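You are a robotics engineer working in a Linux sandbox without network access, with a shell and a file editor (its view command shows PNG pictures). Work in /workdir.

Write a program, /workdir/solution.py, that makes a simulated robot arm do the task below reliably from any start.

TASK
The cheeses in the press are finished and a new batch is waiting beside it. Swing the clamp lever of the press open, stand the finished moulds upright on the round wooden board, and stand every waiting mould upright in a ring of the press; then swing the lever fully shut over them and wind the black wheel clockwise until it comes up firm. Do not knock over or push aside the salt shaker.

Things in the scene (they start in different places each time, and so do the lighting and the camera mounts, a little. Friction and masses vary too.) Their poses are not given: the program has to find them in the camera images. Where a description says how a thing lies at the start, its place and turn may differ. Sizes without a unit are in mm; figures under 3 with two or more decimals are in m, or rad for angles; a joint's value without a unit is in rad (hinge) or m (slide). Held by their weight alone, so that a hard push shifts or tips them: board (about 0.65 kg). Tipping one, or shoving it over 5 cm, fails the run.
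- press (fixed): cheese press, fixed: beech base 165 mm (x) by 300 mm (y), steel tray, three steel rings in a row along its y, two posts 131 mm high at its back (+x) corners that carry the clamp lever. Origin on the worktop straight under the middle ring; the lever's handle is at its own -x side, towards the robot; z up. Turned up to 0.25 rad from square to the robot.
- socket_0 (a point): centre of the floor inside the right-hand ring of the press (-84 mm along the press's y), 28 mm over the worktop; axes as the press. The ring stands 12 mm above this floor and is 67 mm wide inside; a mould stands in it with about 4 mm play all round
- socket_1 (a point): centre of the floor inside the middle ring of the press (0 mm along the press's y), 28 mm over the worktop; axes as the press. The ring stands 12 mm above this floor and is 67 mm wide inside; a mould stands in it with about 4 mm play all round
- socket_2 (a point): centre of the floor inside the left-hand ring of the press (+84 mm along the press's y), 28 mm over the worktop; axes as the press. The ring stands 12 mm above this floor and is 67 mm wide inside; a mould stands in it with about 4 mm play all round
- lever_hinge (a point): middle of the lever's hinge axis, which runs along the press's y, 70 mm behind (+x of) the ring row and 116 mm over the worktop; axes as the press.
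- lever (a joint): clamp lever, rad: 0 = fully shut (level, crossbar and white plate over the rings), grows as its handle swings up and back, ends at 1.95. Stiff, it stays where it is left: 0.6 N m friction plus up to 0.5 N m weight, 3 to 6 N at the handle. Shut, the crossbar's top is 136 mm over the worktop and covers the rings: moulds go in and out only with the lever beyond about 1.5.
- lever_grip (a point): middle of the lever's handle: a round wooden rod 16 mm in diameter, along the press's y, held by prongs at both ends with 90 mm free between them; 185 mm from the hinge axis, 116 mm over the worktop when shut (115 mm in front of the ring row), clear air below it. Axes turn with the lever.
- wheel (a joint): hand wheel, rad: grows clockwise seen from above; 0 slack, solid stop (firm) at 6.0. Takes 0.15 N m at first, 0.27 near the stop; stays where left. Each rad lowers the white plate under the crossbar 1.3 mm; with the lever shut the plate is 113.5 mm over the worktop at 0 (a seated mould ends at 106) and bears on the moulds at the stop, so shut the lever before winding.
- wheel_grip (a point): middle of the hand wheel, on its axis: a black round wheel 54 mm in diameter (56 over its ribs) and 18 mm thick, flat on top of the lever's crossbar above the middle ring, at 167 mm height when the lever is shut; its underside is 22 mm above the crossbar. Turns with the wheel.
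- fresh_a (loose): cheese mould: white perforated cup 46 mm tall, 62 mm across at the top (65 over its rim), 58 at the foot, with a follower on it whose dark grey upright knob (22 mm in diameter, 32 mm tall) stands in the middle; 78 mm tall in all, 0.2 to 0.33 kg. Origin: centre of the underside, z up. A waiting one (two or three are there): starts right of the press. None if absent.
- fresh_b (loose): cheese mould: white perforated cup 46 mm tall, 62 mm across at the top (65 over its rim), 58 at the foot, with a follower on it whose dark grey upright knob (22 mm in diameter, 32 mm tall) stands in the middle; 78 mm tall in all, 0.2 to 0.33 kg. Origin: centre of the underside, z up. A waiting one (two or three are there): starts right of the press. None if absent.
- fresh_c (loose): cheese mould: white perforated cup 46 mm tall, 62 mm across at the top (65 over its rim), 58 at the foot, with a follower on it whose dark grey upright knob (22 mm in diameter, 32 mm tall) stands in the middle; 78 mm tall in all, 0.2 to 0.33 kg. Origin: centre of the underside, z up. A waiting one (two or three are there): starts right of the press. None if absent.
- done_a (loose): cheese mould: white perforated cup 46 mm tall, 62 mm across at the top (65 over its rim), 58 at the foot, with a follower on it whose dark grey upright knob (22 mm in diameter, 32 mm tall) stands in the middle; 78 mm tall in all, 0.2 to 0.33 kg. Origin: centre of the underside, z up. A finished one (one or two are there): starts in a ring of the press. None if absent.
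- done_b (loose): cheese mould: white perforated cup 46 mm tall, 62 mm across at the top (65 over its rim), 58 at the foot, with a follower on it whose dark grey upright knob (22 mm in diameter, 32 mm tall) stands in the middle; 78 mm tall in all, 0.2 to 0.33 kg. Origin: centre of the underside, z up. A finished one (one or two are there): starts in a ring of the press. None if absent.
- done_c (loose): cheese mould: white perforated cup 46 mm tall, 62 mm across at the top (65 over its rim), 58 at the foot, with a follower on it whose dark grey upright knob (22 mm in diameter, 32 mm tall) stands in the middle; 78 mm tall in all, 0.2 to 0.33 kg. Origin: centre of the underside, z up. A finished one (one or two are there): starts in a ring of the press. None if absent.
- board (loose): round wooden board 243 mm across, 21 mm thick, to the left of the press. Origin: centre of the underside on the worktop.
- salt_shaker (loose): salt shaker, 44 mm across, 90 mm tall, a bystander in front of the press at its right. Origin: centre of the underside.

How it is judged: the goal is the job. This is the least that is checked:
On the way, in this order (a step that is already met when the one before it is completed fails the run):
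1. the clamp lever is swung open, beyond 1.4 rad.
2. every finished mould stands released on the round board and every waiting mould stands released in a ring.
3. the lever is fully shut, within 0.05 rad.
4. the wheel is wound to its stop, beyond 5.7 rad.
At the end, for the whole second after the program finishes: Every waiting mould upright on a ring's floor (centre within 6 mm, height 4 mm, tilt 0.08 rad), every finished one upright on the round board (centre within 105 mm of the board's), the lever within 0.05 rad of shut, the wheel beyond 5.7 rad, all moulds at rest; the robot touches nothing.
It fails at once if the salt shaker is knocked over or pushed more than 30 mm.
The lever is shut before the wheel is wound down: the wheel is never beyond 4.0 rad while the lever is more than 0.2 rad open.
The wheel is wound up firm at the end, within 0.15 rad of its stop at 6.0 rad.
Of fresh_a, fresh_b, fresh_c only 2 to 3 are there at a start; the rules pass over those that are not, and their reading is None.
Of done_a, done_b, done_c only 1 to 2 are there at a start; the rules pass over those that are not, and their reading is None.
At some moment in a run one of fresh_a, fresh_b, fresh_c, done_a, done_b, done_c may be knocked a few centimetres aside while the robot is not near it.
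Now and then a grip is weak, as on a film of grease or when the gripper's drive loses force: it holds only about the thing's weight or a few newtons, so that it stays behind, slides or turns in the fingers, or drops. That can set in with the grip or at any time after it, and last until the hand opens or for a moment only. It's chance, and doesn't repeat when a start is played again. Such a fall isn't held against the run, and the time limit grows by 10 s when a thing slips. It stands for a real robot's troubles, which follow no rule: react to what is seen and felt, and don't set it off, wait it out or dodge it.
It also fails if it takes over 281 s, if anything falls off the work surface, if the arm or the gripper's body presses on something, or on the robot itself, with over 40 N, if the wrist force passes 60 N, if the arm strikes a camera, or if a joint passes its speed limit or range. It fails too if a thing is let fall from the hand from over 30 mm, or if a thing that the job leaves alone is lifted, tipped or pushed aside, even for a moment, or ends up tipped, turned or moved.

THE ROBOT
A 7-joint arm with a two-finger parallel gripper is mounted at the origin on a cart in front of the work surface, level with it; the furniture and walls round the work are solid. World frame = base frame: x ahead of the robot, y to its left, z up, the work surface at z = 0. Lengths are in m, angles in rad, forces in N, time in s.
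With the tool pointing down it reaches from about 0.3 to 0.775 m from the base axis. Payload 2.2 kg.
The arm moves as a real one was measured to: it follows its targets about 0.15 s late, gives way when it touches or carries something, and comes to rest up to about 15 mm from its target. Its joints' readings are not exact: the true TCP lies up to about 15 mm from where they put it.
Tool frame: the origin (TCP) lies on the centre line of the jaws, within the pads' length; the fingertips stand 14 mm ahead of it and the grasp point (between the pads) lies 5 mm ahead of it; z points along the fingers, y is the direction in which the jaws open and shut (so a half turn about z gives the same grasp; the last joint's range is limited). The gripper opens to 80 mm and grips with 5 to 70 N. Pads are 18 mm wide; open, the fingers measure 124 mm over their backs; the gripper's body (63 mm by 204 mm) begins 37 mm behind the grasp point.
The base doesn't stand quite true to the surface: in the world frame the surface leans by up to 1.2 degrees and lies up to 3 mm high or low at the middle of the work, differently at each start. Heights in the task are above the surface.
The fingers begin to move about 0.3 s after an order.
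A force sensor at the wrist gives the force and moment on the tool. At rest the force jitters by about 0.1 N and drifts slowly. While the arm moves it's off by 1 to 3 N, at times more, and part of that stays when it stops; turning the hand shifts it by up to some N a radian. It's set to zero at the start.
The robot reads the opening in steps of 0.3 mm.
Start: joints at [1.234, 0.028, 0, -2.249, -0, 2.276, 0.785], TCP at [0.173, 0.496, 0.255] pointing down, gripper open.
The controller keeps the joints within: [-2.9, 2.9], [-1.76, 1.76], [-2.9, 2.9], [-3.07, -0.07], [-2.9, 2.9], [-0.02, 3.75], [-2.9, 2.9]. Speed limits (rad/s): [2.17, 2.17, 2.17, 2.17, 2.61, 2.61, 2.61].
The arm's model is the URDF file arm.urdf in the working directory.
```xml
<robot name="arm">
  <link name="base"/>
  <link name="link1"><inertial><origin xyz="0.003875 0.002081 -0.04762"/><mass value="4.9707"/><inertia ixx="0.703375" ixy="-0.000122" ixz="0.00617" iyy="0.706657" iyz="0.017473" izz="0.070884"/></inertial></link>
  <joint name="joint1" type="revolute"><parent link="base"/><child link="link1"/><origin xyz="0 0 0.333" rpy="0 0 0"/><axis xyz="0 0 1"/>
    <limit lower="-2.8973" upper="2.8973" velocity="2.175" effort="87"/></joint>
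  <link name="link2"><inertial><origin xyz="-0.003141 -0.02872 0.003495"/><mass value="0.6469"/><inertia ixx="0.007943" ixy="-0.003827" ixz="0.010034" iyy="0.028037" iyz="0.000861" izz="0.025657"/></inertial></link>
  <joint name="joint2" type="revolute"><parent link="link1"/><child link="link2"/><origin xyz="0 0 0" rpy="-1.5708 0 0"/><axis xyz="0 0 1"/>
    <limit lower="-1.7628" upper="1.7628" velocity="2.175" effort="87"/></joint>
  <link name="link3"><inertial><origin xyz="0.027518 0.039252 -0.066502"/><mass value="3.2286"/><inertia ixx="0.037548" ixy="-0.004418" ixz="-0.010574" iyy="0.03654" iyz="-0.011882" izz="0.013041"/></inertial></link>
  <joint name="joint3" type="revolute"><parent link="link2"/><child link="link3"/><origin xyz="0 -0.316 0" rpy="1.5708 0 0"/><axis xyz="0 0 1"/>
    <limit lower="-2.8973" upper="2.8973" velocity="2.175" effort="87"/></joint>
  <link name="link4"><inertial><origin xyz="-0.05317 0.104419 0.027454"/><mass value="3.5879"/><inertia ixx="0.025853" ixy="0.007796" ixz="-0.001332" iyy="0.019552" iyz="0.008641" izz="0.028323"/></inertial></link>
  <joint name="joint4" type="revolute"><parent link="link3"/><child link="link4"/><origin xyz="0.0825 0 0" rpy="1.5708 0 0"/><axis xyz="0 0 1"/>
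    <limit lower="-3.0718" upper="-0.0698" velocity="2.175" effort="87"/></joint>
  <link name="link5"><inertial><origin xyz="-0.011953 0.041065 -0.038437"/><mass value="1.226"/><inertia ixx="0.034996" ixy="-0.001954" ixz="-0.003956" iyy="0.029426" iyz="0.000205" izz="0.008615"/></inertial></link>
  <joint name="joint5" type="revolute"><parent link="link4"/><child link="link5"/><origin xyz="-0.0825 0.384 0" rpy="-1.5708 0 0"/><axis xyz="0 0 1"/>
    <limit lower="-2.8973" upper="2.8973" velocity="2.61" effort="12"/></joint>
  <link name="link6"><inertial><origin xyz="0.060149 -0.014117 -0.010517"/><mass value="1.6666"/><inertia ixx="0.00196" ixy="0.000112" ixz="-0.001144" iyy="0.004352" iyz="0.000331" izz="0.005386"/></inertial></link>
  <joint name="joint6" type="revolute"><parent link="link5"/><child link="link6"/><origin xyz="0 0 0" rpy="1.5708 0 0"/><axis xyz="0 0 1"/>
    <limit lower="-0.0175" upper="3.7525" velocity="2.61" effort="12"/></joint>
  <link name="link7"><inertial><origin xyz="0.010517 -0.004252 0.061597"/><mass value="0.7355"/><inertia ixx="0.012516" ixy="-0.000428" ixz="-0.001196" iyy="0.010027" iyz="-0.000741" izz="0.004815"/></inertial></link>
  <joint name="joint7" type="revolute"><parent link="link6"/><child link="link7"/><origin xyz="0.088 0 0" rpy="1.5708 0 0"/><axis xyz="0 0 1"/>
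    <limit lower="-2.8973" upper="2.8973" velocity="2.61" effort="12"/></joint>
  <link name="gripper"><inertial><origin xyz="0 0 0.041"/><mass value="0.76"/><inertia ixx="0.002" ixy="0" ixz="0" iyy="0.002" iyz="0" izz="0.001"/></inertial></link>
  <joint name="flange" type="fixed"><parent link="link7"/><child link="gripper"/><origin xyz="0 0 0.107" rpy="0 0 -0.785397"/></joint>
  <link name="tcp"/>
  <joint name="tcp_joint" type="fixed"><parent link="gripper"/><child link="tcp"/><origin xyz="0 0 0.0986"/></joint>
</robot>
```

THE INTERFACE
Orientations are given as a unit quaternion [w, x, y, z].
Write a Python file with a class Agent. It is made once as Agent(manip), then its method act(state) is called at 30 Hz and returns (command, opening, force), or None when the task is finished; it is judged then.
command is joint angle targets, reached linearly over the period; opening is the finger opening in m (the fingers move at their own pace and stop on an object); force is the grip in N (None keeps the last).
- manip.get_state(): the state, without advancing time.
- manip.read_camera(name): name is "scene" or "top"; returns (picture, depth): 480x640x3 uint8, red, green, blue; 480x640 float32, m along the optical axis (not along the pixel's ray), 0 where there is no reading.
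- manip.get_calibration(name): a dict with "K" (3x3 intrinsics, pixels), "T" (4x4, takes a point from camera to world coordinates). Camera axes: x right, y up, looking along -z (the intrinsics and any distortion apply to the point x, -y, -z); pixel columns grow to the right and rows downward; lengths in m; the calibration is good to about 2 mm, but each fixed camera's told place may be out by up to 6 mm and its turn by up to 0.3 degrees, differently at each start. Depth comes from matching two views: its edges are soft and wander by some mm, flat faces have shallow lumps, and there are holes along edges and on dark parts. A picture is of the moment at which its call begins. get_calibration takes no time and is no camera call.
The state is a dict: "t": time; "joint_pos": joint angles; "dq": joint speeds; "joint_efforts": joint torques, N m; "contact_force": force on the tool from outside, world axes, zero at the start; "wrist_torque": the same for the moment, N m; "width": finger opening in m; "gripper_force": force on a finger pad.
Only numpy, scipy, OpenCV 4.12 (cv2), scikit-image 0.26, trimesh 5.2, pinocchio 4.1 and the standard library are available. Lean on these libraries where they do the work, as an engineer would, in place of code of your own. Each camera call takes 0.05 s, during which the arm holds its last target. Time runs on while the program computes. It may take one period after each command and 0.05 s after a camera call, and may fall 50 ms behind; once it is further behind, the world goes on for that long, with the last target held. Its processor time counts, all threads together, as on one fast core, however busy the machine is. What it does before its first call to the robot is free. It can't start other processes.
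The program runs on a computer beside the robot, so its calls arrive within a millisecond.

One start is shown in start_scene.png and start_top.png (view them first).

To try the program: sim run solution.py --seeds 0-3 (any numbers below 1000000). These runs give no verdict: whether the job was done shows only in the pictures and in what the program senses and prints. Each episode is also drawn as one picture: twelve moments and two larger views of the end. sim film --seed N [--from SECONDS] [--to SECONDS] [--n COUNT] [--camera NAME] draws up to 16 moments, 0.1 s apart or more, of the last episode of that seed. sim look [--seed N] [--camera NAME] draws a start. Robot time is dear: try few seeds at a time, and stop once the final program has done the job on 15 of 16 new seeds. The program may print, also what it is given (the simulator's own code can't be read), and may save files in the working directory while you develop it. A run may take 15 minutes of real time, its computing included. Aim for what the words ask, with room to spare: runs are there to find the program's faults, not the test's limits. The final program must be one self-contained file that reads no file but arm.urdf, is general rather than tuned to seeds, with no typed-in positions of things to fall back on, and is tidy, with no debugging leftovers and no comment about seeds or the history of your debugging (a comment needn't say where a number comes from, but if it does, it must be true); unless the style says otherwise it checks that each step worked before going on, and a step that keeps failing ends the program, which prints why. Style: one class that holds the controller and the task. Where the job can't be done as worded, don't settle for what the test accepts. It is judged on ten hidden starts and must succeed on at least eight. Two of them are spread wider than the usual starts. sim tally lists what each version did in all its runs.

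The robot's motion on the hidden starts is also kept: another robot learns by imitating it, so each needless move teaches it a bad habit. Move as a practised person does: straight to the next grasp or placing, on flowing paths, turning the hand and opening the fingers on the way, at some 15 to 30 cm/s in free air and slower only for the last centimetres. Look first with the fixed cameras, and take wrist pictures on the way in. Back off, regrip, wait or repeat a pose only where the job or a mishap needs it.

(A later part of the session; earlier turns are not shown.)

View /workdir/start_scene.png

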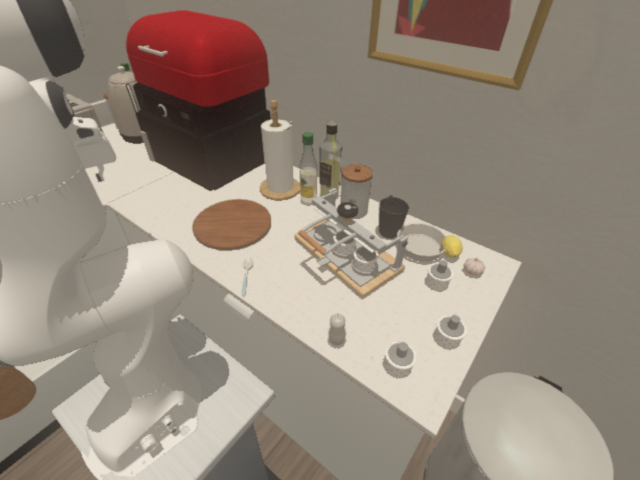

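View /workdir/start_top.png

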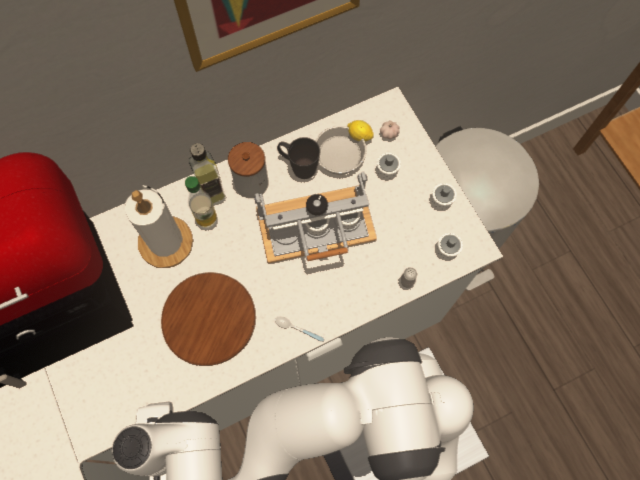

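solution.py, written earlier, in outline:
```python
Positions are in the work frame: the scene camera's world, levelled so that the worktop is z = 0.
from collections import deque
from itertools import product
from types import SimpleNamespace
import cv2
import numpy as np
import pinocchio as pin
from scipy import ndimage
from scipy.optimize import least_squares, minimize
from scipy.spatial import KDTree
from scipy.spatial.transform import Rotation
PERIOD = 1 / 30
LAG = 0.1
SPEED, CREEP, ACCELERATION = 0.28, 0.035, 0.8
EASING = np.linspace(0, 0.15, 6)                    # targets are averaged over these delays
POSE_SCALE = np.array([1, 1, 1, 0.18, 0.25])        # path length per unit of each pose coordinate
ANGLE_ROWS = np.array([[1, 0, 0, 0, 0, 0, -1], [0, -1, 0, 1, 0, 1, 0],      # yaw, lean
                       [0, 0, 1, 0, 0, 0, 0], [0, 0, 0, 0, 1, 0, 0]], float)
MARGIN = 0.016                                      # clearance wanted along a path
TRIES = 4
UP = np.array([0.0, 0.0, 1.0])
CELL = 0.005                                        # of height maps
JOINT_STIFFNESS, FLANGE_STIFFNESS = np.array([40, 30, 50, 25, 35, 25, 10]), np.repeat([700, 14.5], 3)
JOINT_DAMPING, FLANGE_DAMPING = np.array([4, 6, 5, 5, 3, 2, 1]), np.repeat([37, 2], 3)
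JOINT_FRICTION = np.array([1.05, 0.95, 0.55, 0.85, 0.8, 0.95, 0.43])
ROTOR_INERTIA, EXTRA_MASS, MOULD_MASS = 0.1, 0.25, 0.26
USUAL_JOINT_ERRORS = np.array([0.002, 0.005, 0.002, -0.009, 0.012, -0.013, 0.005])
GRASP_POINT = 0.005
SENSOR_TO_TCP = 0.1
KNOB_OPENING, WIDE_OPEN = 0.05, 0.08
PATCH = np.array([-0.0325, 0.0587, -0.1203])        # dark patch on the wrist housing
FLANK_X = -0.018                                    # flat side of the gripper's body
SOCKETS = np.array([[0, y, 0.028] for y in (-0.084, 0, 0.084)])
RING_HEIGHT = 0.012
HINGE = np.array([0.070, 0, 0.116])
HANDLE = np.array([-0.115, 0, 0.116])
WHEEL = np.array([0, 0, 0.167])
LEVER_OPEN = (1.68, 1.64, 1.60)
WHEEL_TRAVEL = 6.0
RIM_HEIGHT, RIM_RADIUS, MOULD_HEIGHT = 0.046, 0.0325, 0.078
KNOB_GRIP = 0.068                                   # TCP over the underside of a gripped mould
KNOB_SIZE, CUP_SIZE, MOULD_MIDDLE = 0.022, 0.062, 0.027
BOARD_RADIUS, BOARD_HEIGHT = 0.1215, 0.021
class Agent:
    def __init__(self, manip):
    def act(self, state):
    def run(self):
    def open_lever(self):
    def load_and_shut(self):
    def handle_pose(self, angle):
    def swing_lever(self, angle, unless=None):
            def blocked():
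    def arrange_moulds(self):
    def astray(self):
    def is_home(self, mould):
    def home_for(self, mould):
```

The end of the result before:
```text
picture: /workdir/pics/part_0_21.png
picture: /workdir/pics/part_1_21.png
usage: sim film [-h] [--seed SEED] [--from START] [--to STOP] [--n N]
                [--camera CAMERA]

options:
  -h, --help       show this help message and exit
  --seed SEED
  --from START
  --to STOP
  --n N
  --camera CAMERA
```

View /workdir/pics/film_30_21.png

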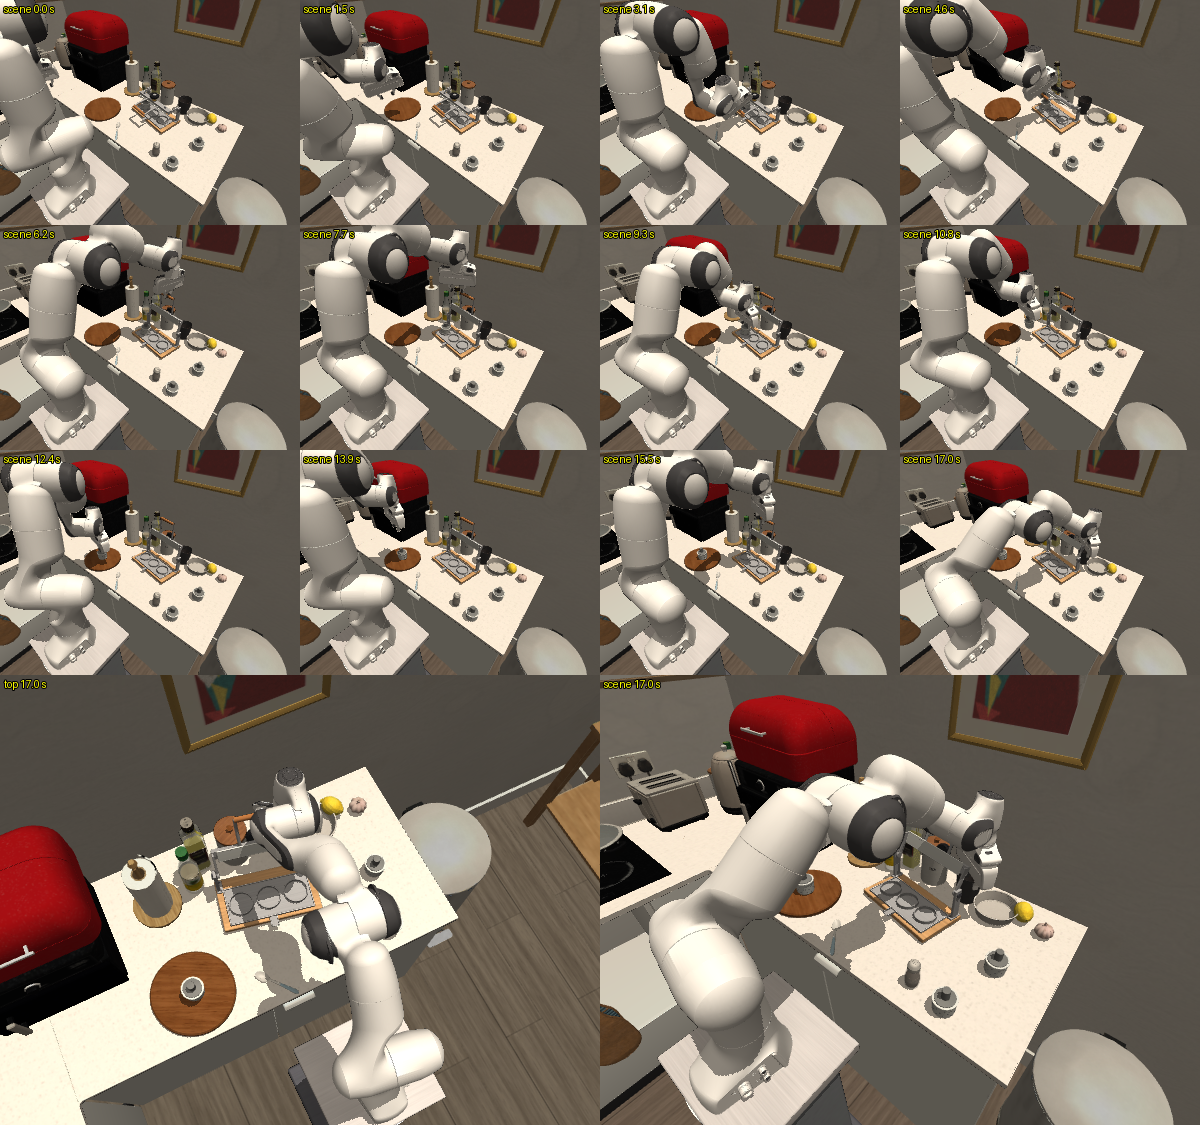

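```bash
cd /workdir && cat grab.py; cat t1.py | head -40; ls data | grep -v _ | head -50
```

```text
import numpy as np, pickle, time, os
class Agent:
    def __init__(s, m):
        s.m=m
    def act(s, st):
        d={'st':st}
        for n in ('scene','top'):
            d[n]=[s.m.read_camera(n) for _ in range(3)]
            d[n+'_cal']=s.m.get_calibration(n)
        k='%.5f'%d['top_cal']['T'][0][3]
        pickle.dump(d,open('data/g_%s.pkl'%k,'wb'))
        print(k, st, d['scene_cal'], d['top_cal'])
        return None
import time,pickle,numpy as np,cv2,sys
from solution import *
from v3 import ortho
np.set_printoptions(linewidth=200,suppress=True,precision=1)
class M:
    def __init__(s,d,k=0):s.d=d;s.k=k
    def get_calibration(s,n):return s.d[n+'_cal']
    def read_camera(s,n):return s.d[n][s.k]
acc={}
for s in range(12):
    d=pickle.load(open(f'data/s{s}.pkl','rb'));a=Agent(M(d));t=time.process_time();a.survey();t=time.process_time()-t
    V={n:a.picture(n) for n in('top','scene')}
    c=a.clutter;j=c[(abs(c[:,1]-.05)<.05)&(c[:,0]<.8)&(c[:,2]>.13)]
    print(s,'%.2f'%t,a.press*1e3,'dyaw',(a.find_press(V['top'])-a.press)*1e3,'board',a.board*1e3,[int(a.ring_is_filled(V,x)) for x in a.on_press(SOCKETS)],len(a.moulds),len(a.clutter),'lever %.2f'%a.lever,[len(a.find_moulds(v)) for v in V.values()])
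    for m in a.moulds:
        if m.fresh:
            a.fit_mould(V['scene'],m.place,.008);g=a.dbg;f=a.fit_mould(V['top'],m.place,.008)
            print('     ',m.place*1e3,a.in_press(m.place)*1e3,np.array(g)*1e3,np.array(a.dbg)*1e3,f and (f[1]-m.place)*1e3)
    for n,v in V.items():
        for z in(.04,.116,.136):acc.setdefault((n,z),[]).append(ortho(v.colour,vars(v.camera),a.press,z,.16))
def gr(I):
    I=I.copy();I[::40,::4]=(0,0,255);I[::4,::40]=(0,0,255);I[320,::2]=(255,0,0);I[::2,320]=(255,0,0);return I
cv2.imwrite('pics/a.png',np.vstack([np.hstack([gr(np.mean(acc[c,z],0)) for z in(.04,.116,.136)]) for c in('top','scene')])[...,::-1].astype(np.uint8))
p-0.0199.pkl
r-0.0044.pkl
r-0.0085.pkl
r-0.0122.pkl
r-0.0199.pkl
r-0.0239.pkl
r-0.0336.pkl
r-0.0340.pkl
r-0.0349.pkl
r-0.0404.pkl
r-0.0435.pkl
r-0.0490.pkl
r-0.0525.pkl
r0.0009.pkl
r0.0068.pkl
s0.pkl
s1.pkl
s10.pkl
s11.pkl
s2.pkl
s3.pkl
s4.pkl
s5.pkl
s6.pkl
s7.pkl
s8.pkl
s9.pkl
```

```bash
cd /workdir && sed -i 's/range(3)/range(2)/; s/print(k, st.*/print("KEY",k)/' grab.py && export OMP_NUM_THREADS=1 OPENBLAS_NUM_THREADS=1; (sim run grab.py --seeds 21; sim run grab.py --seeds 30-41;  sim run grab.py --seeds 42-53) > grab2.log 2>&1; python - <<'EOF'
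import re,os
t=open('grab2.log').read()
for s,k in re.findall(r'seed (\d+): ran.*?KEY (\S+)',t,re.S):
    os.rename(f'data/g_{k}.pkl',f'data/s{s}.pkl');print(s,end=' ')
EOF
cat > t9.py <<'EOF'
import time,pickle,numpy as np,glob,sys
from solution import *
np.set_printoptions(linewidth=200,suppress=True,precision=0)
class M:
    def __init__(s,d,k=0):s.d=d;s.k=k
    def get_calibration(s,n):return s.d[n+'_cal']
    def read_camera(s,n):return s.d[n][s.k]
S=sorted(int(f[6:-4]) for f in glob.glob('data/s*.pkl'))
def load(s,k=0):
    a=Agent(M(pickle.load(open(f'data/s{s}.pkl','rb')),k));a.survey();return a
if __name__=='__main__':
  for s in S:
   for k in (0,1):
    a=load(s,k);V={n:a.picture(n) for n in('scene','top')}
    print(s,a.press*1e3,'b',a.board[:2]*1e3,'l%.2f w%.2f'%(a.lever,a.wheel),[int(a.ring_is_filled(V,x)) for x in a.on_press(SOCKETS)],*[n+' '+' '.join(str(a.in_press(p)*1e3) for p in a.find_moulds(v)) for n,v in V.items()])
EOF
python t9.py
```

```text
21 30 31 32 33 34 35 36 37 38 39 40 41 42 43 44 45 46 47 48 49 50 51 52 53 0 [ 568.  -33. -239.] b [448. 322.] l0.05 w0.88 [0, 1, 1] scene [ -16. -387.    0.] [-151. -328.    0.] [  63. -223.    0.] [ 1. 85. 28.] top [  62. -224.    0.] [ -18. -389.    0.] [-153. -330.    0.]
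0 [ 568.  -32. -239.] b [449. 322.] l0.05 w0.88 [0, 1, 1] scene [ -17. -387.    0.] [-152. -328.   -0.] [  64. -223.    0.] [ 1. 85. 28.] top [  62. -224.    0.] [ -18. -389.    0.] [-153. -330.    0.]
1 [561.  55. 227.] b [401. 350.] l0.07 w0.52 [1, 0, 1] scene [-164. -224.    0.] [ -0. -84.  28.] [-151. -378.    0.] top [-155. -378.    0.] [-169. -224.    0.]
1 [561.  55. 226.] b [401. 351.] l0.07 w0.48 [1, 0, 1] scene [-164. -224.    0.] [ -1. -84.  28.] [-151. -378.    0.] top [-155. -378.    0.] [-169. -224.    0.]
2 [ 549.   14. -204.] b [451. 369.] l0.11 w0.92 [1, 0, 0] scene [ -22. -414.   -0.] [ -0. -82.  28.] [ 124. -292.    0.] top [ 123. -293.    0.] [ -23. -414.    0.]
2 [ 549.   14. -203.] b [451. 368.] l0.11 w0.92 [1, 0, 0] scene [ -22. -413.    0.] [ 124. -292.    0.] [ -0. -82.  28.] top [ 122. -293.    0.] [ -24. -414.    0.]
3 [542.   6.  44.] b [411. 364.] l0.10 w0.96 [0, 0, 1] scene [ -83. -337.    0.] [-198. -255.    0.] top [-201. -256.    0.] [ -85. -339.    0.]
3 [542.   6.  44.] b [410. 364.] l0.10 w0.96 [0, 0, 1] scene [ -83. -337.    0.] [-198. -255.    0.] [-1. 85. 28.] top [-200. -256.    0.] [ -84. -339.    0.]
4 [ 565.  -18. -205.] b [439. 334.] l0.09 w0.20 [1, 0, 1] scene [ -92. -317.    0.] [ -1. -83.  28.] [-1. 86. 28.] [  42. -288.    0.] top [  40. -290.    0.] [ -94. -318.    0.]
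4 [ 565.  -18. -205.] b [439. 334.] l0.09 w0.20 [1, 0, 1] scene [ -92. -317.    0.] [ -1. -83.  28.] [-1. 86. 28.] [  42. -288.    0.] top [  40. -290.    0.] [ -94. -318.    0.]
5 [ 580.   48. -103.] b [423. 363.] l0.06 w1.12 [1, 1, 0] scene [ -1. -83.  28.] [ -52. -421.    0.] [  18. -355.    0.] top [  15. -357.    0.] [ -55. -422.    0.]
5 [ 579.   48. -103.] b [423. 363.] l0.06 w1.12 [1, 1, 0] scene [ -1. -83.  28.] [ -52. -421.    0.] [  18. -355.   -0.] top [  15. -357.    0.] [ -55. -422.    0.]
6 [564.  15. -59.] b [398. 346.] l0.11 w0.12 [1, 1, 0] scene [  0. -83.  28.] [  36. -297.    0.] [ -93. -213.    0.] [-194. -385.    0.] top [ -93. -215.   -0.] [  35. -298.    0.] [-194. -387.    0.]
6 [564.  15. -60.] b [399. 346.] l0.11 w0.12 [1, 1, 0] scene [  0. -83.  28.] [  36. -297.    0.] [ -93. -213.    0.] [-194. -385.    0.] top [ -93. -215.    0.] [-194. -387.    0.] [  35. -299.    0.]
7 [ 584.   24. -139.] b [471. 340.] l0.07 w1.28 [1, 0, 1] scene [  35. -393.    0.] [-181. -444.    0.] [ -59. -297.    0.] [ -0. -82.  28.] [ 0. 85. 28.] top [  36. -392.    0.] [-179. -444.    0.] [ -59. -298.    0.]
7 [ 584.   24. -141.] b [471. 340.] l0.07 w1.28 [1, 0, 1] scene [  36. -393.    0.] [-181. -444.    0.] [ -0. -82.  28.] [ -59. -297.    0.] [-0. 85. 28.] top [  36. -392.    0.] [-179. -444.    0.] [ -58. -298.    0.] [223. -58.   0.]
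8 [558.  57. 145.] b [415. 362.] l0.10 w1.48 [0, 1, 1] scene [-174. -342.   -0.] [ -54. -405.    0.] top [ -56. -406.    0.] [-177. -344.    0.] [ 181. -210.    0.]
8 [558.  57. 145.] b [415. 362.] l0.10 w1.44 [0, 1, 1] scene [-175. -342.    0.] [ -54. -405.    0.] top [ -56. -406.    0.] [-177. -344.    0.]
9 [572.  11. 138.] b [409. 366.] l0.08 w1.16 [1, 0, 0] scene [ -46. -389.    0.] [  0. -83.  28.] [-287. -241.    0.] top [ -48. -390.    0.] [-289. -242.    0.]
9 [572.  11. 139.] b [409. 367.] l0.08 w1.16 [1, 0, 0] scene [ -46. -389.    0.] [  0. -83.  28.] [-287. -241.    0.] top [ -48. -390.    0.] [-290. -242.    0.]
10 [ 586.    7. -177.] b [410. 369.] l0.05 w0.28 [1, 0, 1] scene [-156. -448.    0.] [-105. -340.   -0.] [  1. -83.  28.] [ -63. -214.    0.] [ 0. 87. 28.] top [ -64. -216.    0.] [-105. -341.    0.] [-156. -448.    0.]
10 [ 586.    7. -178.] b [410. 369.] l0.05 w0.28 [1, 0, 1] scene [-156. -448.    0.] [-105. -340.    0.] [  1. -83.  28.] [ -63. -214.    0.] [ 0. 87. 28.] top [ -64. -216.    0.] [-156. -448.    0.] [-105. -340.    0.]
11 [ 554.   11. -246.] b [444. 346.] l-0.01 w0.16 [1, 0, 0] scene [-115. -397.    0.] [ -26. -362.    0.] [  98. -243.    0.] [ -2. -81.  28.] top [-115. -401.    0.] [  99. -245.   -0.] [ -25. -365.    0.]
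11 [ 554.   11. -245.] b [444. 347.] l-0.01 w0.20 [1, 0, 0] scene [-115. -397.   -0.] [ -26. -362.   -0.] [  98. -243.    0.] [ -2. -81.  28.] top [-116. -400.    0.] [  98. -246.    0.] [ -26. -365.    0.]
21 [ 578.   32. -215.] b [413. 345.] l-0.01 w0.36 [0, 0, 1] scene [-167. -334.    0.] [  25. -337.    0.] top [-166. -335.    0.] [  25. -338.    0.]
21 [ 579.   32. -215.] b [413. 345.] l-0.01 w0.36 [0, 0, 1] scene [-167. -334.    0.] [  25. -337.    0.] [184. -99.   0.] top [-166. -335.    0.] [  25. -339.    0.]
30 [553.  20.  44.] b [435. 367.] l0.11 w1.32 [0, 0, 1] scene [-116. -429.    0.] [-219. -357.    0.] [-110. -205.   -0.] [ 182. -134.    0.] top [-219. -359.    0.] [-115. -430.    0.] [-110. -207.    0.]
30 [553.  20.  44.] b [435. 367.] l0.11 w1.32 [0, 0, 1] scene [-116. -429.    0.] [-220. -357.    0.] [-110. -205.    0.] [ 179. -134.    0.] top [-219. -360.    0.] [-115. -430.    0.] [-110. -207.    0.]
31 [578.  -5. -12.] b [411. 350.] l0.06 w0.64 [0, 1, 0] scene [ -63. -390.    0.] [-155. -279.    0.] [   3. -277.    0.] top [   1. -277.    0.] [ -65. -390.    0.] [-157. -279.    0.]
Traceback (most recent call last):
  File "/workdir/t9.py", line 14, in <module>
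    a=load(s,k);V={n:a.picture(n) for n in('scene','top')}
  File "/workdir/t9.py", line 10, in load
    a=Agent(M(pickle.load(open(f'data/s{s}.pkl','rb')),k));a.survey();return a
                                                           ~~~~~~~~^^
  File "/workdir/solution.py", line 789, in survey
    raise RuntimeError(f"saw {len(waiting)} waiting and {len(finished)} finished moulds")
RuntimeError: saw 3 waiting and 0 finished moulds
```

```bash
cd /workdir && export OMP_NUM_THREADS=1 OPENBLAS_NUM_THREADS=1; sed -i 's/;a.survey();return a/\n    try:a.survey()\n    except RuntimeError as e:print("!!",s,k,e)\n    return a/' t9.py; cat > t10.py <<'EOF'
from t9 import *
tiles=[];rt=[]
for s in S:
  for k in (0,1):
    a=load(s,k);V={n:a.picture(n) for n in('scene','top')}
    o=[]
    for x in a.on_press(SOCKETS):
        front = x + a.placed((0, 0, a.press[2]), a.grid([-0.03], [-0.008, 0, 0.008], [0.036, 0.042]))
        o.append(' '.join('%d/%d'%(np.sum(abs(g)<.018),np.sum(g>.022)) for g in [a.depth_gap(v,front) for v in V.values()]))
    P={n:[p for p in a.find_moulds(v) if p[2]<.01] for n,v in V.items()}
    odd=[(n,a.in_press(p)*1e3,round(float(a.rim_score(V[n],p)),2)) for n,m in(('scene','top'),('top','scene')) for p in P[n] if min([a.distance(p,q) for q in P[m]]+[1])>.012]
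    sc=[min(a.rim_score(V[n],p) for p in P[n] if min([a.distance(p,q) for q in P[m]]+[1])<.012) for n,m in(('scene','top'),('top','scene'))]
    print(s,a.press*1e3,(a.find_press(V['top'])-a.press)[2:]*1e3,a.board[:2]*1e3,'l%.2f w%.2f'%(a.lever,a.wheel),' | '.join(o),len(P['scene']),len(P['top']),'%.2f %.2f'%tuple(sc),odd)
    if k==0:
      t=[]
      for v in V.values():
        u=a.project(v,a.on_press(np.array([-.03,0,.08])))[0].astype(int)
        t.append(cv2.resize(v.colour[u[1]-50:u[1]+50,u[0]-65:u[0]+65],None,fx=1.5,fy=1.5,interpolation=cv2.INTER_CUBIC))
      t=np.hstack(t);cv2.putText(t,'%d %s %d'%(s,[int(a.ring_is_filled(V,x)) for x in a.on_press(SOCKETS)][::-1],len(P['top'])),(2,14),0,.5,(255,0,0),2);tiles.append(t)
while len(tiles)%4:tiles.append(tiles[0]*0)
cv2.imwrite('pics/a.png',np.vstack([np.hstack(tiles[i:i+4]) for i in range(0,len(tiles),4)])[...,::-1])
EOF
python t10.py
```

View /workdir/pics/a.png

```text
0 [ 568.  -33. -239.] [-12.] [448. 322.] l0.05 w0.88 0/6 0/6 | 2/0 6/0 | 6/0 6/0 3 3 0.90 1.09 []
0 [ 568.  -32. -239.] [-12.] [449. 322.] l0.05 w0.88 0/6 0/6 | 2/0 6/0 | 6/0 5/0 3 3 0.90 1.09 []
1 [561.  55. 227.] [-2.] [401. 350.] l0.07 w0.52 6/0 5/0 | 0/3 0/6 | 1/0 5/0 2 2 0.95 1.06 []
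1 [561.  55. 226.] [-2.] [401. 351.] l0.07 w0.48 6/0 6/0 | 1/3 0/6 | 1/0 6/0 2 2 0.95 1.06 []
2 [ 549.   14. -204.] [-5.] [451. 369.] l0.11 w0.92 6/0 6/0 | 1/5 0/6 | 0/6 0/6 2 2 0.95 1.07 []
2 [ 549.   14. -203.] [-6.] [451. 368.] l0.11 w0.92 6/0 4/0 | 0/5 0/6 | 0/6 0/5 2 2 0.95 1.07 []
3 [542.   6.  44.] [-7.] [411. 364.] l0.10 w0.96 0/6 0/6 | 0/1 0/6 | 6/0 6/0 2 2 0.92 1.00 []
3 [542.   6.  44.] [-7.] [410. 364.] l0.10 w0.96 0/6 0/6 | 0/1 0/6 | 6/0 6/0 2 2 0.92 1.00 []
4 [ 565.  -18. -205.] [-13.] [439. 334.] l0.09 w0.20 6/0 6/0 | 0/3 0/6 | 6/0 4/0 2 2 0.90 1.01 []
4 [ 565.  -18. -205.] [-13.] [439. 334.] l0.09 w0.20 6/0 6/0 | 0/3 0/6 | 6/0 4/1 2 2 0.90 1.01 []
5 [ 580.   48. -103.] [-11.] [423. 363.] l0.06 w1.12 6/0 6/0 | 2/0 6/0 | 0/6 0/6 2 2 0.92 0.97 []
5 [ 579.   48. -103.] [-11.] [423. 363.] l0.06 w1.12 6/0 6/0 | 1/0 6/0 | 0/6 0/6 2 2 0.93 0.97 []
6 [564.  15. -59.] [-10.] [398. 346.] l0.11 w0.12 6/0 4/0 | 2/0 6/0 | 0/6 0/6 3 3 0.83 0.90 []
6 [564.  15. -60.] [-9.] [399. 346.] l0.11 w0.12 6/0 4/0 | 1/0 6/0 | 0/6 0/6 3 3 0.83 0.91 []
7 [ 584.   24. -139.] [0.] [471. 340.] l0.07 w1.28 6/0 6/0 | 0/3 0/6 | 6/0 6/0 3 3 0.96 1.07 []
7 [ 584.   24. -141.] [-1.] [471. 340.] l0.07 w1.28 6/0 6/0 | 0/3 0/6 | 6/0 6/0 3 4 0.96 1.07 [('top', array([223., -58.,   0.]), 0.56)]
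8 [558.  57. 145.] [-8.] [415. 362.] l0.10 w1.48 0/6 0/5 | 3/0 6/0 | 1/0 6/0 2 3 0.80 0.87 [('top', array([ 181., -210.,    0.]), 0.55)]
8 [558.  57. 145.] [-7.] [415. 362.] l0.10 w1.44 0/6 0/4 | 3/0 6/0 | 0/0 6/0 2 2 0.80 0.87 []
9 [572.  11. 138.] [-13.] [409. 366.] l0.08 w1.16 6/0 4/0 | 0/1 0/6 | 0/1 0/6 2 2 0.87 0.92 []
9 [572.  11. 139.] [-13.] [409. 367.] l0.08 w1.16 6/0 2/2 | 0/3 0/6 | 2/2 0/6 2 2 0.87 0.92 []
10 [ 586.    7. -177.] [-4.] [410. 369.] l0.05 w0.28 6/0 5/0 | 0/3 0/6 | 6/0 6/0 3 3 0.89 1.02 []
10 [ 586.    7. -178.] [-3.] [410. 369.] l0.05 w0.28 6/0 6/0 | 1/2 0/6 | 6/0 5/0 3 3 0.89 1.01 []
11 [ 554.   11. -246.] [9.] [444. 346.] l-0.01 w0.16 6/0 4/0 | 1/1 0/6 | 0/6 0/6 3 3 0.91 1.08 []
11 [ 554.   11. -245.] [7.] [444. 347.] l-0.01 w0.20 6/0 3/2 | 0/0 0/6 | 0/6 0/6 3 3 0.91 1.08 []
21 [ 578.   32. -215.] [6.] [413. 345.] l-0.01 w0.36 0/6 0/6 | 0/1 0/6 | 6/0 6/0 2 2 0.96 1.02 []
21 [ 579.   32. -215.] [7.] [413. 345.] l-0.01 w0.36 0/6 0/6 | 0/0 0/6 | 6/0 6/0 3 2 0.96 1.02 [('scene', array([184., -99.,   0.]), 0.54)]
30 [553.  20.  44.] [-3.] [435. 367.] l0.11 w1.32 0/6 2/4 | 0/1 0/6 | 6/0 6/0 4 3 0.98 1.07 [('scene', array([ 182., -134.,    0.]), 0.54)]
30 [553.  20.  44.] [-3.] [435. 367.] l0.11 w1.32 0/6 1/4 | 0/1 0/5 | 6/0 6/0 4 3 0.99 1.07 [('scene', array([ 179., -134.,    0.]), 0.56)]
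31 [578.  -5. -12.] [-8.] [411. 350.] l0.06 w0.64 0/6 2/4 | 1/0 2/2 | 0/6 0/6 3 3 0.91 0.96 []
!! 31 1 saw 3 waiting and 0 finished moulds
31 [577.  -6. -12.] [-8.] [411. 350.] l0.05 w0.60 0/6 1/5 | 2/0 1/4 | 0/6 0/6 3 3 0.91 0.96 []
32 [543.  28. -88.] [-8.] [416. 343.] l0.10 w1.04 6/0 5/0 | 0/2 0/6 | 6/0 4/0 2 2 0.86 0.98 []
32 [543.  28. -88.] [-9.] [417. 343.] l0.10 w1.08 6/0 6/0 | 1/2 0/6 | 6/0 6/0 2 2 0.86 0.98 []
33 [ 561.   23. -127.] [-2.] [445. 334.] l0.09 w1.12 0/6 0/6 | 2/0 5/0 | 6/0 6/0 2 2 0.91 1.06 []
33 [ 561.   23. -128.] [-3.] [445. 334.] l0.09 w1.16 0/6 0/6 | 1/0 6/0 | 6/0 6/0 2 2 0.91 1.06 []
34 [560.  28.  79.] [-5.] [470. 318.] l0.08 w1.40 0/6 2/4 | 0/2 0/4 | 6/0 4/2 2 2 0.90 0.98 []
34 [560.  28.  80.] [-8.] [470. 319.] l0.08 w1.44 0/6 1/5 | 0/2 0/6 | 5/0 6/0 2 2 0.90 0.98 []
35 [556.  15. 221.] [3.] [396. 356.] l0.11 w0.36 0/6 1/4 | 0/0 4/2 | 0/0 0/6 3 3 0.93 0.99 []
35 [556.  15. 221.] [4.] [396. 356.] l0.11 w0.36 0/6 0/4 | 0/0 5/0 | 0/0 0/6 3 3 0.93 0.99 []
36 [549.  19. -52.] [1.] [408. 359.] l0.03 w0.28 0/6 0/6 | 0/0 6/0 | 0/6 0/6 4 3 0.93 0.99 [('scene', array([ 193., -114.,    0.]), 0.56)]
36 [549.  19. -52.] [2.] [408. 359.] l0.03 w0.28 0/6 0/6 | 1/0 6/0 | 0/6 0/6 3 3 0.93 0.99 []
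37 [576.  37.  99.] [-8.] [417. 367.] l0.11 w0.56 6/0 6/0 | 0/0 0/6 | 0/3 0/6 3 3 0.88 1.05 []
37 [576.  37. 100.] [-9.] [416. 367.] l0.11 w0.56 6/0 3/0 | 0/0 0/4 | 0/3 0/6 3 3 0.88 1.05 []
38 [565.   4.  69.] [-6.] [422. 353.] l0.05 w0.76 6/0 3/1 | 3/0 6/0 | 0/5 0/6 2 2 1.00 1.04 []
38 [565.   4.  67.] [-6.] [422. 353.] l0.05 w0.72 6/0 5/0 | 4/0 6/0 | 0/5 0/6 2 2 1.00 1.04 []
39 [ 574.   27. -100.] [-0.] [439. 379.] l0.12 w0.92 0/6 0/6 | 1/4 0/6 | 6/0 6/0 2 3 0.89 1.05 [('top', array([-211., -195.,    0.]), 0.66)]
39 [574.  27. -99.] [-2.] [439. 379.] l0.12 w0.92 0/6 0/6 | 0/4 0/6 | 6/0 6/0 2 2 0.89 1.05 []
40 [ 574.   42. -213.] [-9.] [411. 372.] l0.08 w0.80 0/6 0/6 | 6/0 6/0 | 0/6 0/6 3 3 0.99 1.02 []
40 [ 574.   42. -213.] [-9.] [411. 372.] l0.08 w0.80 0/6 0/5 | 5/0 5/0 | 0/6 0/6 3 3 0.99 1.02 []
41 [582.  41. 163.] [-1.] [448. 341.] l0.04 w1.28 0/6 1/4 | 4/0 6/0 | 2/0 6/0 3 3 0.98 1.02 []
41 [582.  41. 163.] [0.] [448. 340.] l0.04 w1.24 0/6 0/5 | 4/0 6/0 | 3/0 6/0 3 3 0.98 1.02 []
42 [578.  19. 101.] [-14.] [433. 341.] l0.06 w1.16 6/0 4/1 | 0/3 0/6 | 3/0 5/0 2 2 0.95 0.99 []
42 [578.  19. 100.] [-13.] [433. 341.] l0.06 w1.16 6/0 3/1 | 0/3 0/6 | 3/0 5/1 2 2 0.95 0.99 []
43 [569.  -3. 170.] [4.] [410. 381.] l0.06 w0.12 6/0 3/1 | 0/5 0/6 | 0/2 0/6 2 1 0.87 0.96 [('scene', array([-203., -130.,    0.]), 0.83)]
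43 [569.  -4. 170.] [4.] [410. 381.] l0.06 w0.12 6/0 6/0 | 1/5 0/6 | 0/1 0/6 2 2 0.83 0.93 []
44 [548.   8. 236.] [-2.] [444. 373.] l0.05 w1.24 0/6 2/4 | 0/6 0/6 | 0/0 6/0 3 3 0.94 1.05 []
44 [548.   8. 238.] [-4.] [444. 373.] l0.05 w1.24 0/6 0/4 | 0/6 0/6 | 0/0 5/1 3 3 0.94 1.05 []
45 [544.  34. 161.] [-6.] [421. 380.] l0.02 w1.56 0/6 0/6 | 0/4 0/6 | 2/0 5/0 2 2 0.89 1.06 []
45 [544.  34. 160.] [-4.] [422. 379.] l0.03 w1.60 0/6 0/5 | 0/4 0/6 | 2/0 5/0 2 2 0.89 1.06 []
46 [581.  -8.  60.] [-7.] [399. 340.] l0.06 w0.28 6/0 4/0 | 3/0 6/0 | 0/5 0/6 3 3 0.85 0.99 []
46 [580.  -8.  60.] [-7.] [399. 340.] l0.06 w0.28 6/0 5/0 | 3/0 5/0 | 0/5 0/6 3 3 0.85 0.99 []
47 [ 572.   42. -194.] [-6.] [412. 368.] l0.11 w1.36 6/0 6/0 | 4/0 6/0 | 0/5 0/6 3 3 0.89 1.02 []
47 [ 572.   42. -194.] [-6.] [412. 368.] l0.12 w1.40 6/0 6/0 | 5/0 6/0 | 0/5 0/6 3 3 0.89 1.02 []
48 [558.  28. 102.] [-12.] [437. 362.] l0.08 w0.44 6/0 3/1 | 3/0 6/0 | 0/4 0/6 3 3 0.87 1.02 []
48 [558.  28. 102.] [-12.] [436. 362.] l0.08 w0.44 6/0 2/3 | 2/0 5/0 | 1/4 0/6 3 3 0.87 1.02 []
49 [553.  37.  67.] [-19.] [395. 346.] l0.09 w0.52 6/0 4/0 | 1/1 0/5 | 0/6 0/6 2 2 0.92 1.05 []
49 [553.  37.  66.] [-19.] [395. 346.] l0.09 w0.52 6/0 5/0 | 1/1 0/6 | 0/5 0/6 2 2 0.92 1.05 []
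50 [575.  52. 238.] [-4.] [430. 380.] l0.12 w1.28 6/0 4/0 | 0/0 0/6 | 0/0 0/6 3 3 0.87 1.06 []
50 [575.  52. 238.] [-3.] [430. 379.] l0.12 w1.28 6/0 4/0 | 0/0 0/6 | 0/0 0/6 3 3 0.87 1.06 []
51 [ 582.   10. -138.] [-5.] [409. 355.] l0.09 w1.40 0/6 0/6 | 3/0 6/0 | 6/0 6/0 2 2 0.83 0.92 []
51 [ 582.   10. -138.] [-5.] [409. 355.] l0.09 w1.40 0/6 0/6 | 3/0 6/0 | 6/0 5/0 2 2 0.83 0.92 []
52 [ 567.   29. -243.] [-5.] [424. 356.] l0.06 w0.60 6/0 5/0 | 0/4 0/6 | 6/0 5/0 2 2 0.98 1.05 []
52 [ 566.   29. -243.] [-5.] [424. 356.] l0.06 w0.60 6/0 6/0 | 0/3 0/6 | 6/0 3/1 2 2 0.98 1.05 []
53 [545.  49. 219.] [1.] [451. 377.] l0.07 w0.68 6/0 5/0 | 0/5 0/6 | 0/4 0/6 2 2 0.95 1.07 []
53 [545.  49. 217.] [2.] [451. 377.] l0.07 w0.76 6/0 5/0 | 0/4 0/6 | 0/4 0/6 2 2 0.95 1.07 []
```

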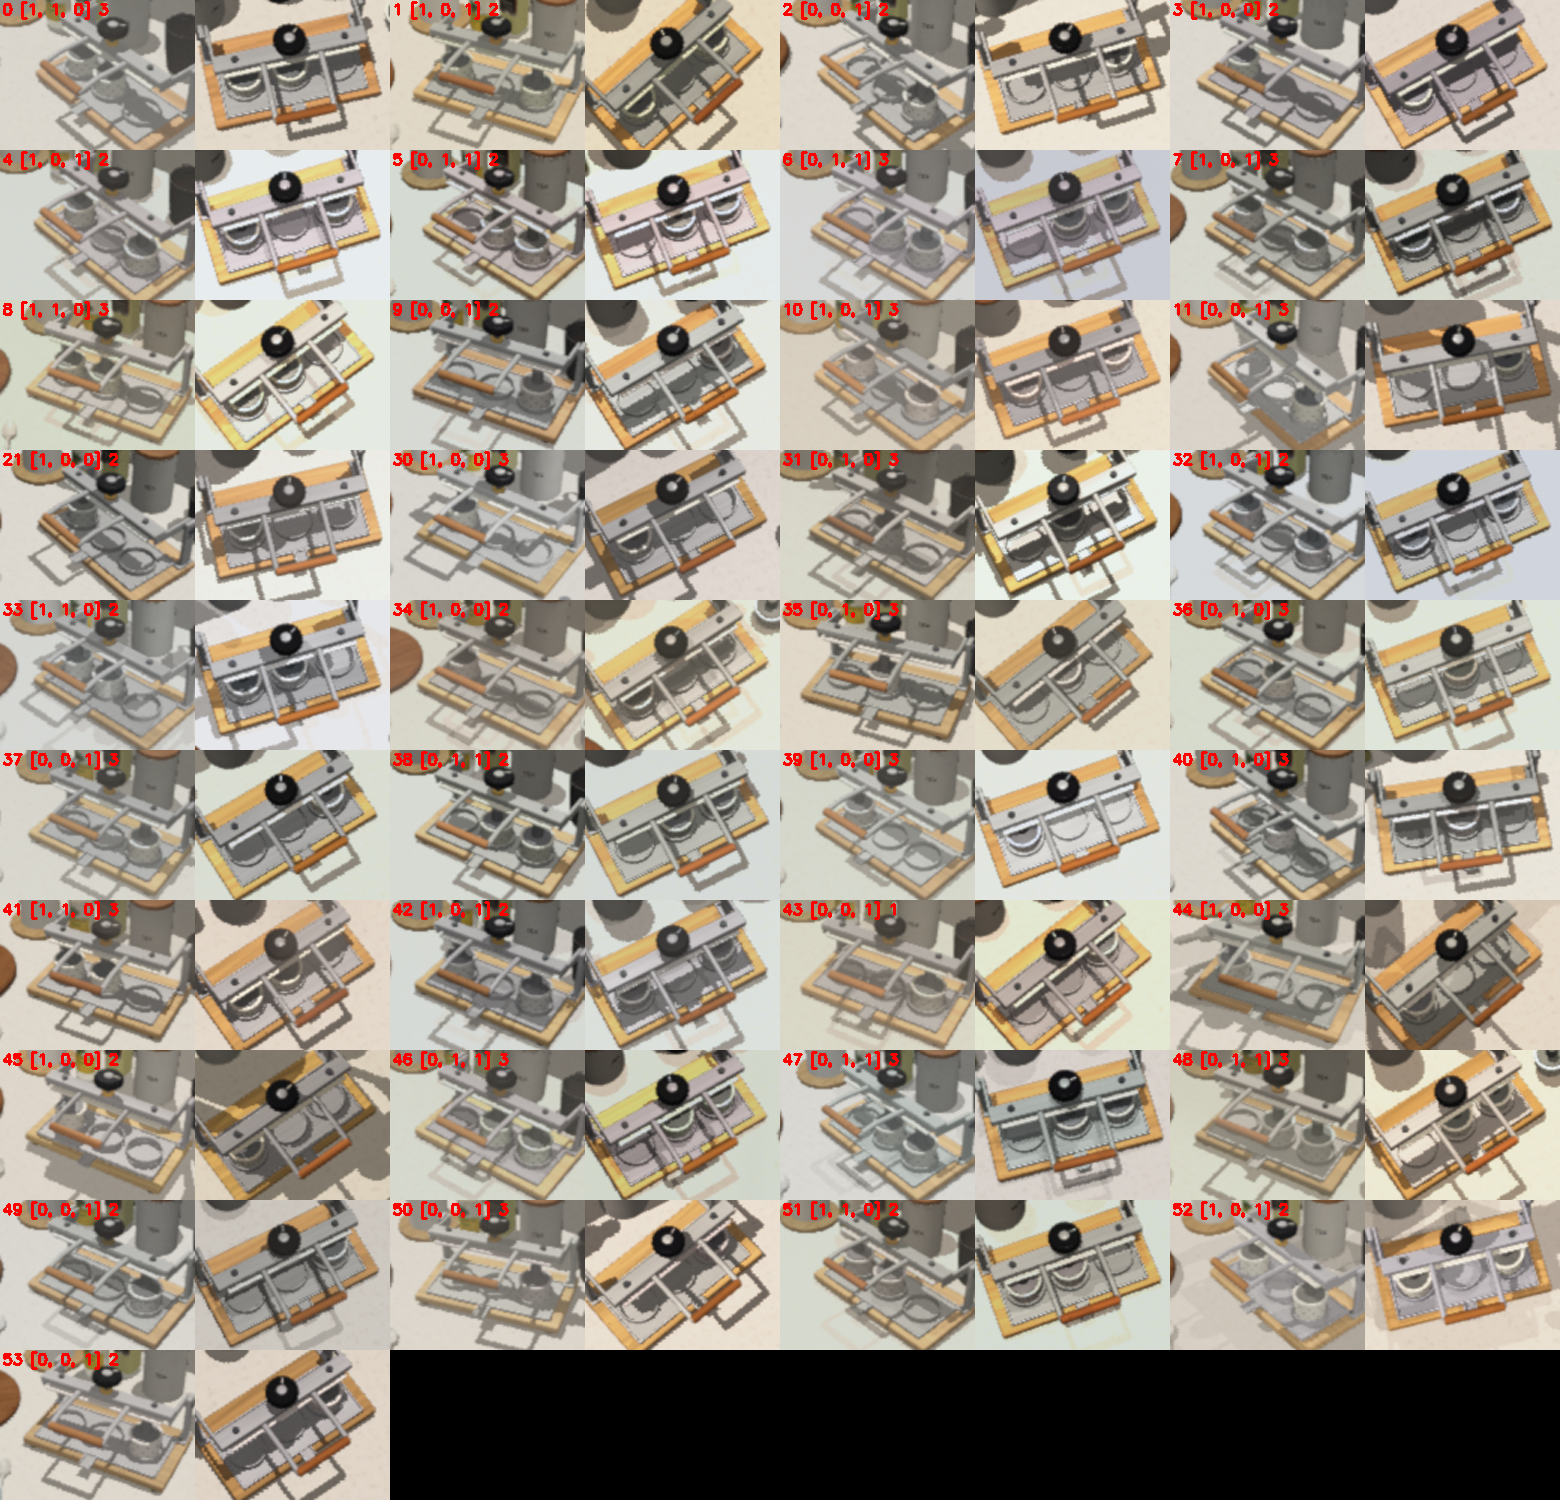

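```bash
cd /workdir && export OMP_NUM_THREADS=1 OPENBLAS_NUM_THREADS=1; cat dry.py; cat > t11.py <<'EOF'
from t9 import *
import os
np.set_printoptions(precision=2)
class R:
    def __init__(s,k):s.d=pickle.load(open(k+'.pkl','rb'));s.k=k;s.i=0
    def get_calibration(s,n):return s.d[n+'_cal']
    def read_camera(s,n):
        s.f=pickle.load(open(s.k+'_%02d.pkl'%s.i,'rb'));s.i+=1;return s.f['pic']
for k in sorted(glob.glob('data/r*[0-9][0-9][0-9][0-9].pkl')):
    m=R(k[:-4]);a=Agent(m)
    if 'n' not in m.d or not os.path.exists(k[:-4]+'_00.pkl'):continue
    a.survey();T=[];F=[];done=0
    for i in range(2,min(m.d['n'],30)):
        f=pickle.load(open(m.k+'_%02d.pkl'%i,'rb'));m.i=i;v=a.picture(f['name'])
        if not done and f['st']['t']>5.5:
            done=1;print(k,'%.1f'%f['st']['t'],[int(x) for x in [np.nanmedian(a.depth_gap(v,s+a.circle(.018,24)+RIM_HEIGHT*UP))*1e3 for s in a.on_press(SOCKETS)]])
        for p in a.find_moulds(v):
            (T if min(a.distance(p,q) for q in f['moulds'])<.02 else F).append((round(float(a.rim_score(v,p)),2),i,(a.in_press(p)*1e3).astype(int).tolist()))
    print('   true',len(T),sorted(T)[:4],'\n   other',sorted(F)[:6])
EOF
python t11.py
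```

```text
"""dry run of the paths on the fitted arm model"""
import sys,pickle,time,numpy as np,cv2,solution as S
from solution import *
from surr import Arm
np.set_printoptions(linewidth=220,suppress=True,precision=1,floatmode='fixed')
class M:
    def __init__(s,d):s.d=d
    def get_state(s):return dict(t=s.a.arm.t)
    def get_calibration(s,n):return s.d[n+'_cal']
    def read_camera(s,n):return s.d[n][0]
class A(Agent):
    def look(s):
        s.arm.step(s.command,.05);yield
    def track_moulds(s,*a,**k):pass
    def lever_angle(s,v): return Agent.lever_angle(s,v) if v else (LEVER_OPEN if s.lever<1 else 0)
    def grip(s,size,f):
        yield from s.wait(.55);s.w=size;s.E['grip'].append((s.hand_pose()-s.target)*1e3);return True
    def release(s,o):
        s.arm.load=0;yield from s.wait(.4);s.w=o;s.touching=False
    def lower(s,path,seated,slow,looks):
        path=[*path,seated-[0,0,.012,0,0]];fb=seated[2]+slow;creep=slow+.012
        s.arm.load=np.random.uniform(.2,.33)
        def u():
            s.touching=s.target[2]<fb and s.distance(s.target,path[-1])<.002
            return s.touching and s.hand_pose()[2]<path[-1][2]+.024
        yield from s.follow(path,creep=creep,looks=looks,until=u);s.E['place'].append((s.hand_pose()-s.targets[3][1:])*1e3);s.target[2]-=.012;yield from s.wait(.4);return np.zeros(6)
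    def is_seated(s,x):return True
    def wind_wheel(s):yield
    def plan(s,*a,**k):
        t=time.process_time();g=Agent.plan(s,*a,**k);r=yield from g;s.P.append((s.dbg[0],round(s.dbg[1]*1e3),round(max(s.dbg[2])*1e3),round((time.process_time()-t)*1e3)));return r
def run(seed,**k):
    d=pickle.load(open(f'data/s{seed}.pkl','rb'));a=A(M(d));a.manip.a=a;np.random.seed(seed);a.arm=Arm(d['st']['joint_pos'],np.array([1.07,.92,.57,.88,.9,.99,.445])*k.get('f',1),.07,.25);a.arm.Kx=np.repeat([680,14.3],3);a.w=.08;a.E=dict(grip=[],place=[]);a.P=[];a.tr=[];a.v=0;a.q4=0
    while 1:
        r=a.act(dict(t=a.arm.t,joint_pos=a.arm.q,contact_force=np.zeros(3),wrist_torque=np.zeros(3),width=a.w))
        if r is None:return a
        a.arm.step(r[0],1/30,3);a.tr.append(np.r_[a.target,a.held is not None]);a.v=max(a.v,(abs(a.arm.v)/a.model.velocityLimit).max());a.q4=min(a.q4,a.arm.q[3])
if __name__=='__main__':
  if sys.argv[1]=='tune':
    for S.KI,S.LAM,S.V0 in[(1.2,1.2,.02),(.6,1.2,.02),(1.2,2.5,.02)]:
      for f in(1,1.25):
        R=[run(s,f=f) for s in(0,1)]
        print(S.KI,S.LAM,S.V0,f,*[(k,np.sqrt((np.vstack([a.E[k] for a in R])**2).mean(0)),abs(np.vstack([a.E[k] for a in R])).max(0)[:3]) for k in('grip','place')],R[0].v)
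  else:
    T=[]
    for s in range(12):
        a=run(s);print(s,'%.1f v %.2f q4 %.2f'%(a.arm.t,a.v,a.q4),round(a.wheel,2),a.P);I=np.full((480,640,3),255,np.uint8);a.lever=LEVER_OPEN
        f=lambda p:(int(320-p[1]*620),int(530-p[0]*620));g=lambda p:(int(320-p[1]*620),int(490-p[2]*400))
        for p in a.obstacles(None):cv2.circle(I,f(p),1,(170,170,170),-1)
        for p,q in zip(a.tr,a.tr[1:]):
            for h in(f,g):cv2.line(I,h(p),h(q),(0,0,255) if p[5] else(255,0,0),1,cv2.LINE_AA)
        T.append(I)
    cv2.imwrite('pics/a.png',np.vstack([np.hstack(T[i:i+3]) for i in range(0,12,3)]))
data/r-0.0044.pkl 6.4 [-4, 76, -2]
   true 79 [(0.7, 2, [0, 86, 27]), (0.71, 10, [-113, 310, 21]), (0.71, 13, [0, 83, 27]), (0.74, 7, [-106, 391, 21])] 
   other []
data/r-0.0085.pkl 6.6 [-7, 72, -3]
   true 34 [(0.69, 2, [0, 86, 27]), (0.69, 3, [0, 86, 27]), (0.77, 5, [0, 86, 27]), (0.78, 4, [0, 86, 27])] 
   other [(0.74, 6, [-125, 220, 0]), (0.76, 8, [-124, 220, 0]), (0.78, 9, [-124, 220, 0]), (0.78, 11, [-124, 220, 0]), (0.78, 12, [-124, 220, 0]), (0.79, 7, [-124, 220, 0])]
data/r-0.0122.pkl 6.6 [-5, -7, 75]
   true 34 [(0.73, 5, [0, -82, 27]), (0.8, 5, [0, 0, 27]), (0.8, 6, [0, -83, 27]), (0.81, 4, [0, -83, 27])] 
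   other [(0.72, 6, [-147, 221, 20]), (0.75, 7, [-138, 229, 20]), (0.75, 9, [-138, 229, 20]), (0.75, 10, [-138, 229, 20]), (0.75, 11, [-138, 229, 20]), (0.75, 12, [-138, 229, 20])]
data/r-0.0199.pkl 6.6 [64, -1, -2]
   true 120 [(0.57, 26, [-3, -83, 27]), (0.58, 16, [-189, 266, 20]), (0.65, 13, [-213, 353, 20]), (0.75, 11, [0, 2, 27])] 
   other []
data/r-0.0239.pkl 6.7 [-4, 77, 69]
   true 63 [(0.68, 23, [-13, 59, 27]), (0.7, 19, [-115, 372, 21]), (0.7, 20, [-115, 372, 21]), (0.72, 21, [-114, 373, 21])] 
   other [(0.69, 14, [-114, -163, 0]), (0.7, 22, [-13, 59, 27]), (0.72, 21, [-13, 68, 27]), (0.78, 25, [3, 83, 27]), (0.81, 27, [-161, 424, 21]), (0.81, 28, [-161, 424, 21])]
data/r-0.0336.pkl 6.5 [67, -9, -5]
   true 64 [(0.65, 9, [-68, 262, 21]), (0.68, 16, [-52, 332, 21]), (0.68, 20, [-52, 332, 21]), (0.68, 22, [-52, 332, 21])] 
   other [(0.58, 3, [12, 16, 27]), (0.65, 7, [-68, 263, 21]), (0.65, 8, [-68, 263, 21]), (0.74, 11, [-52, 332, 21]), (0.75, 6, [-60, 268, 21]), (0.75, 10, [-52, 332, 21])]
data/r-0.0340.pkl 6.4 [67, 73, -5]
   true 48 [(0.6, 3, [1, 84, 27]), (0.71, 13, [-1, -80, 27]), (0.76, 13, [-109, 317, 21]), (0.81, 18, [-108, 317, 21])] 
   other [(0.52, 3, [182, -128, 0]), (0.53, 7, [182, -128, 0]), (0.53, 20, [182, -128, 0]), (0.53, 21, [182, -129, 0])]
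data/r-0.0349.pkl 6.5 [-5, 75, -6]
Traceback (most recent call last):
  File "/workdir/t11.py", line 18, in <module>
    (T if min(a.distance(p,q) for q in f['moulds'])<.02 else F).append((round(float(a.rim_score(v,p)),2),i,(a.in_press(p)*1e3).astype(int).tolist()))
          ~~~^^^^^^^^^^^^^^^^^^^^^^^^^^^^^^^^^^^^^^
ValueError: min() iterable argument is empty
```

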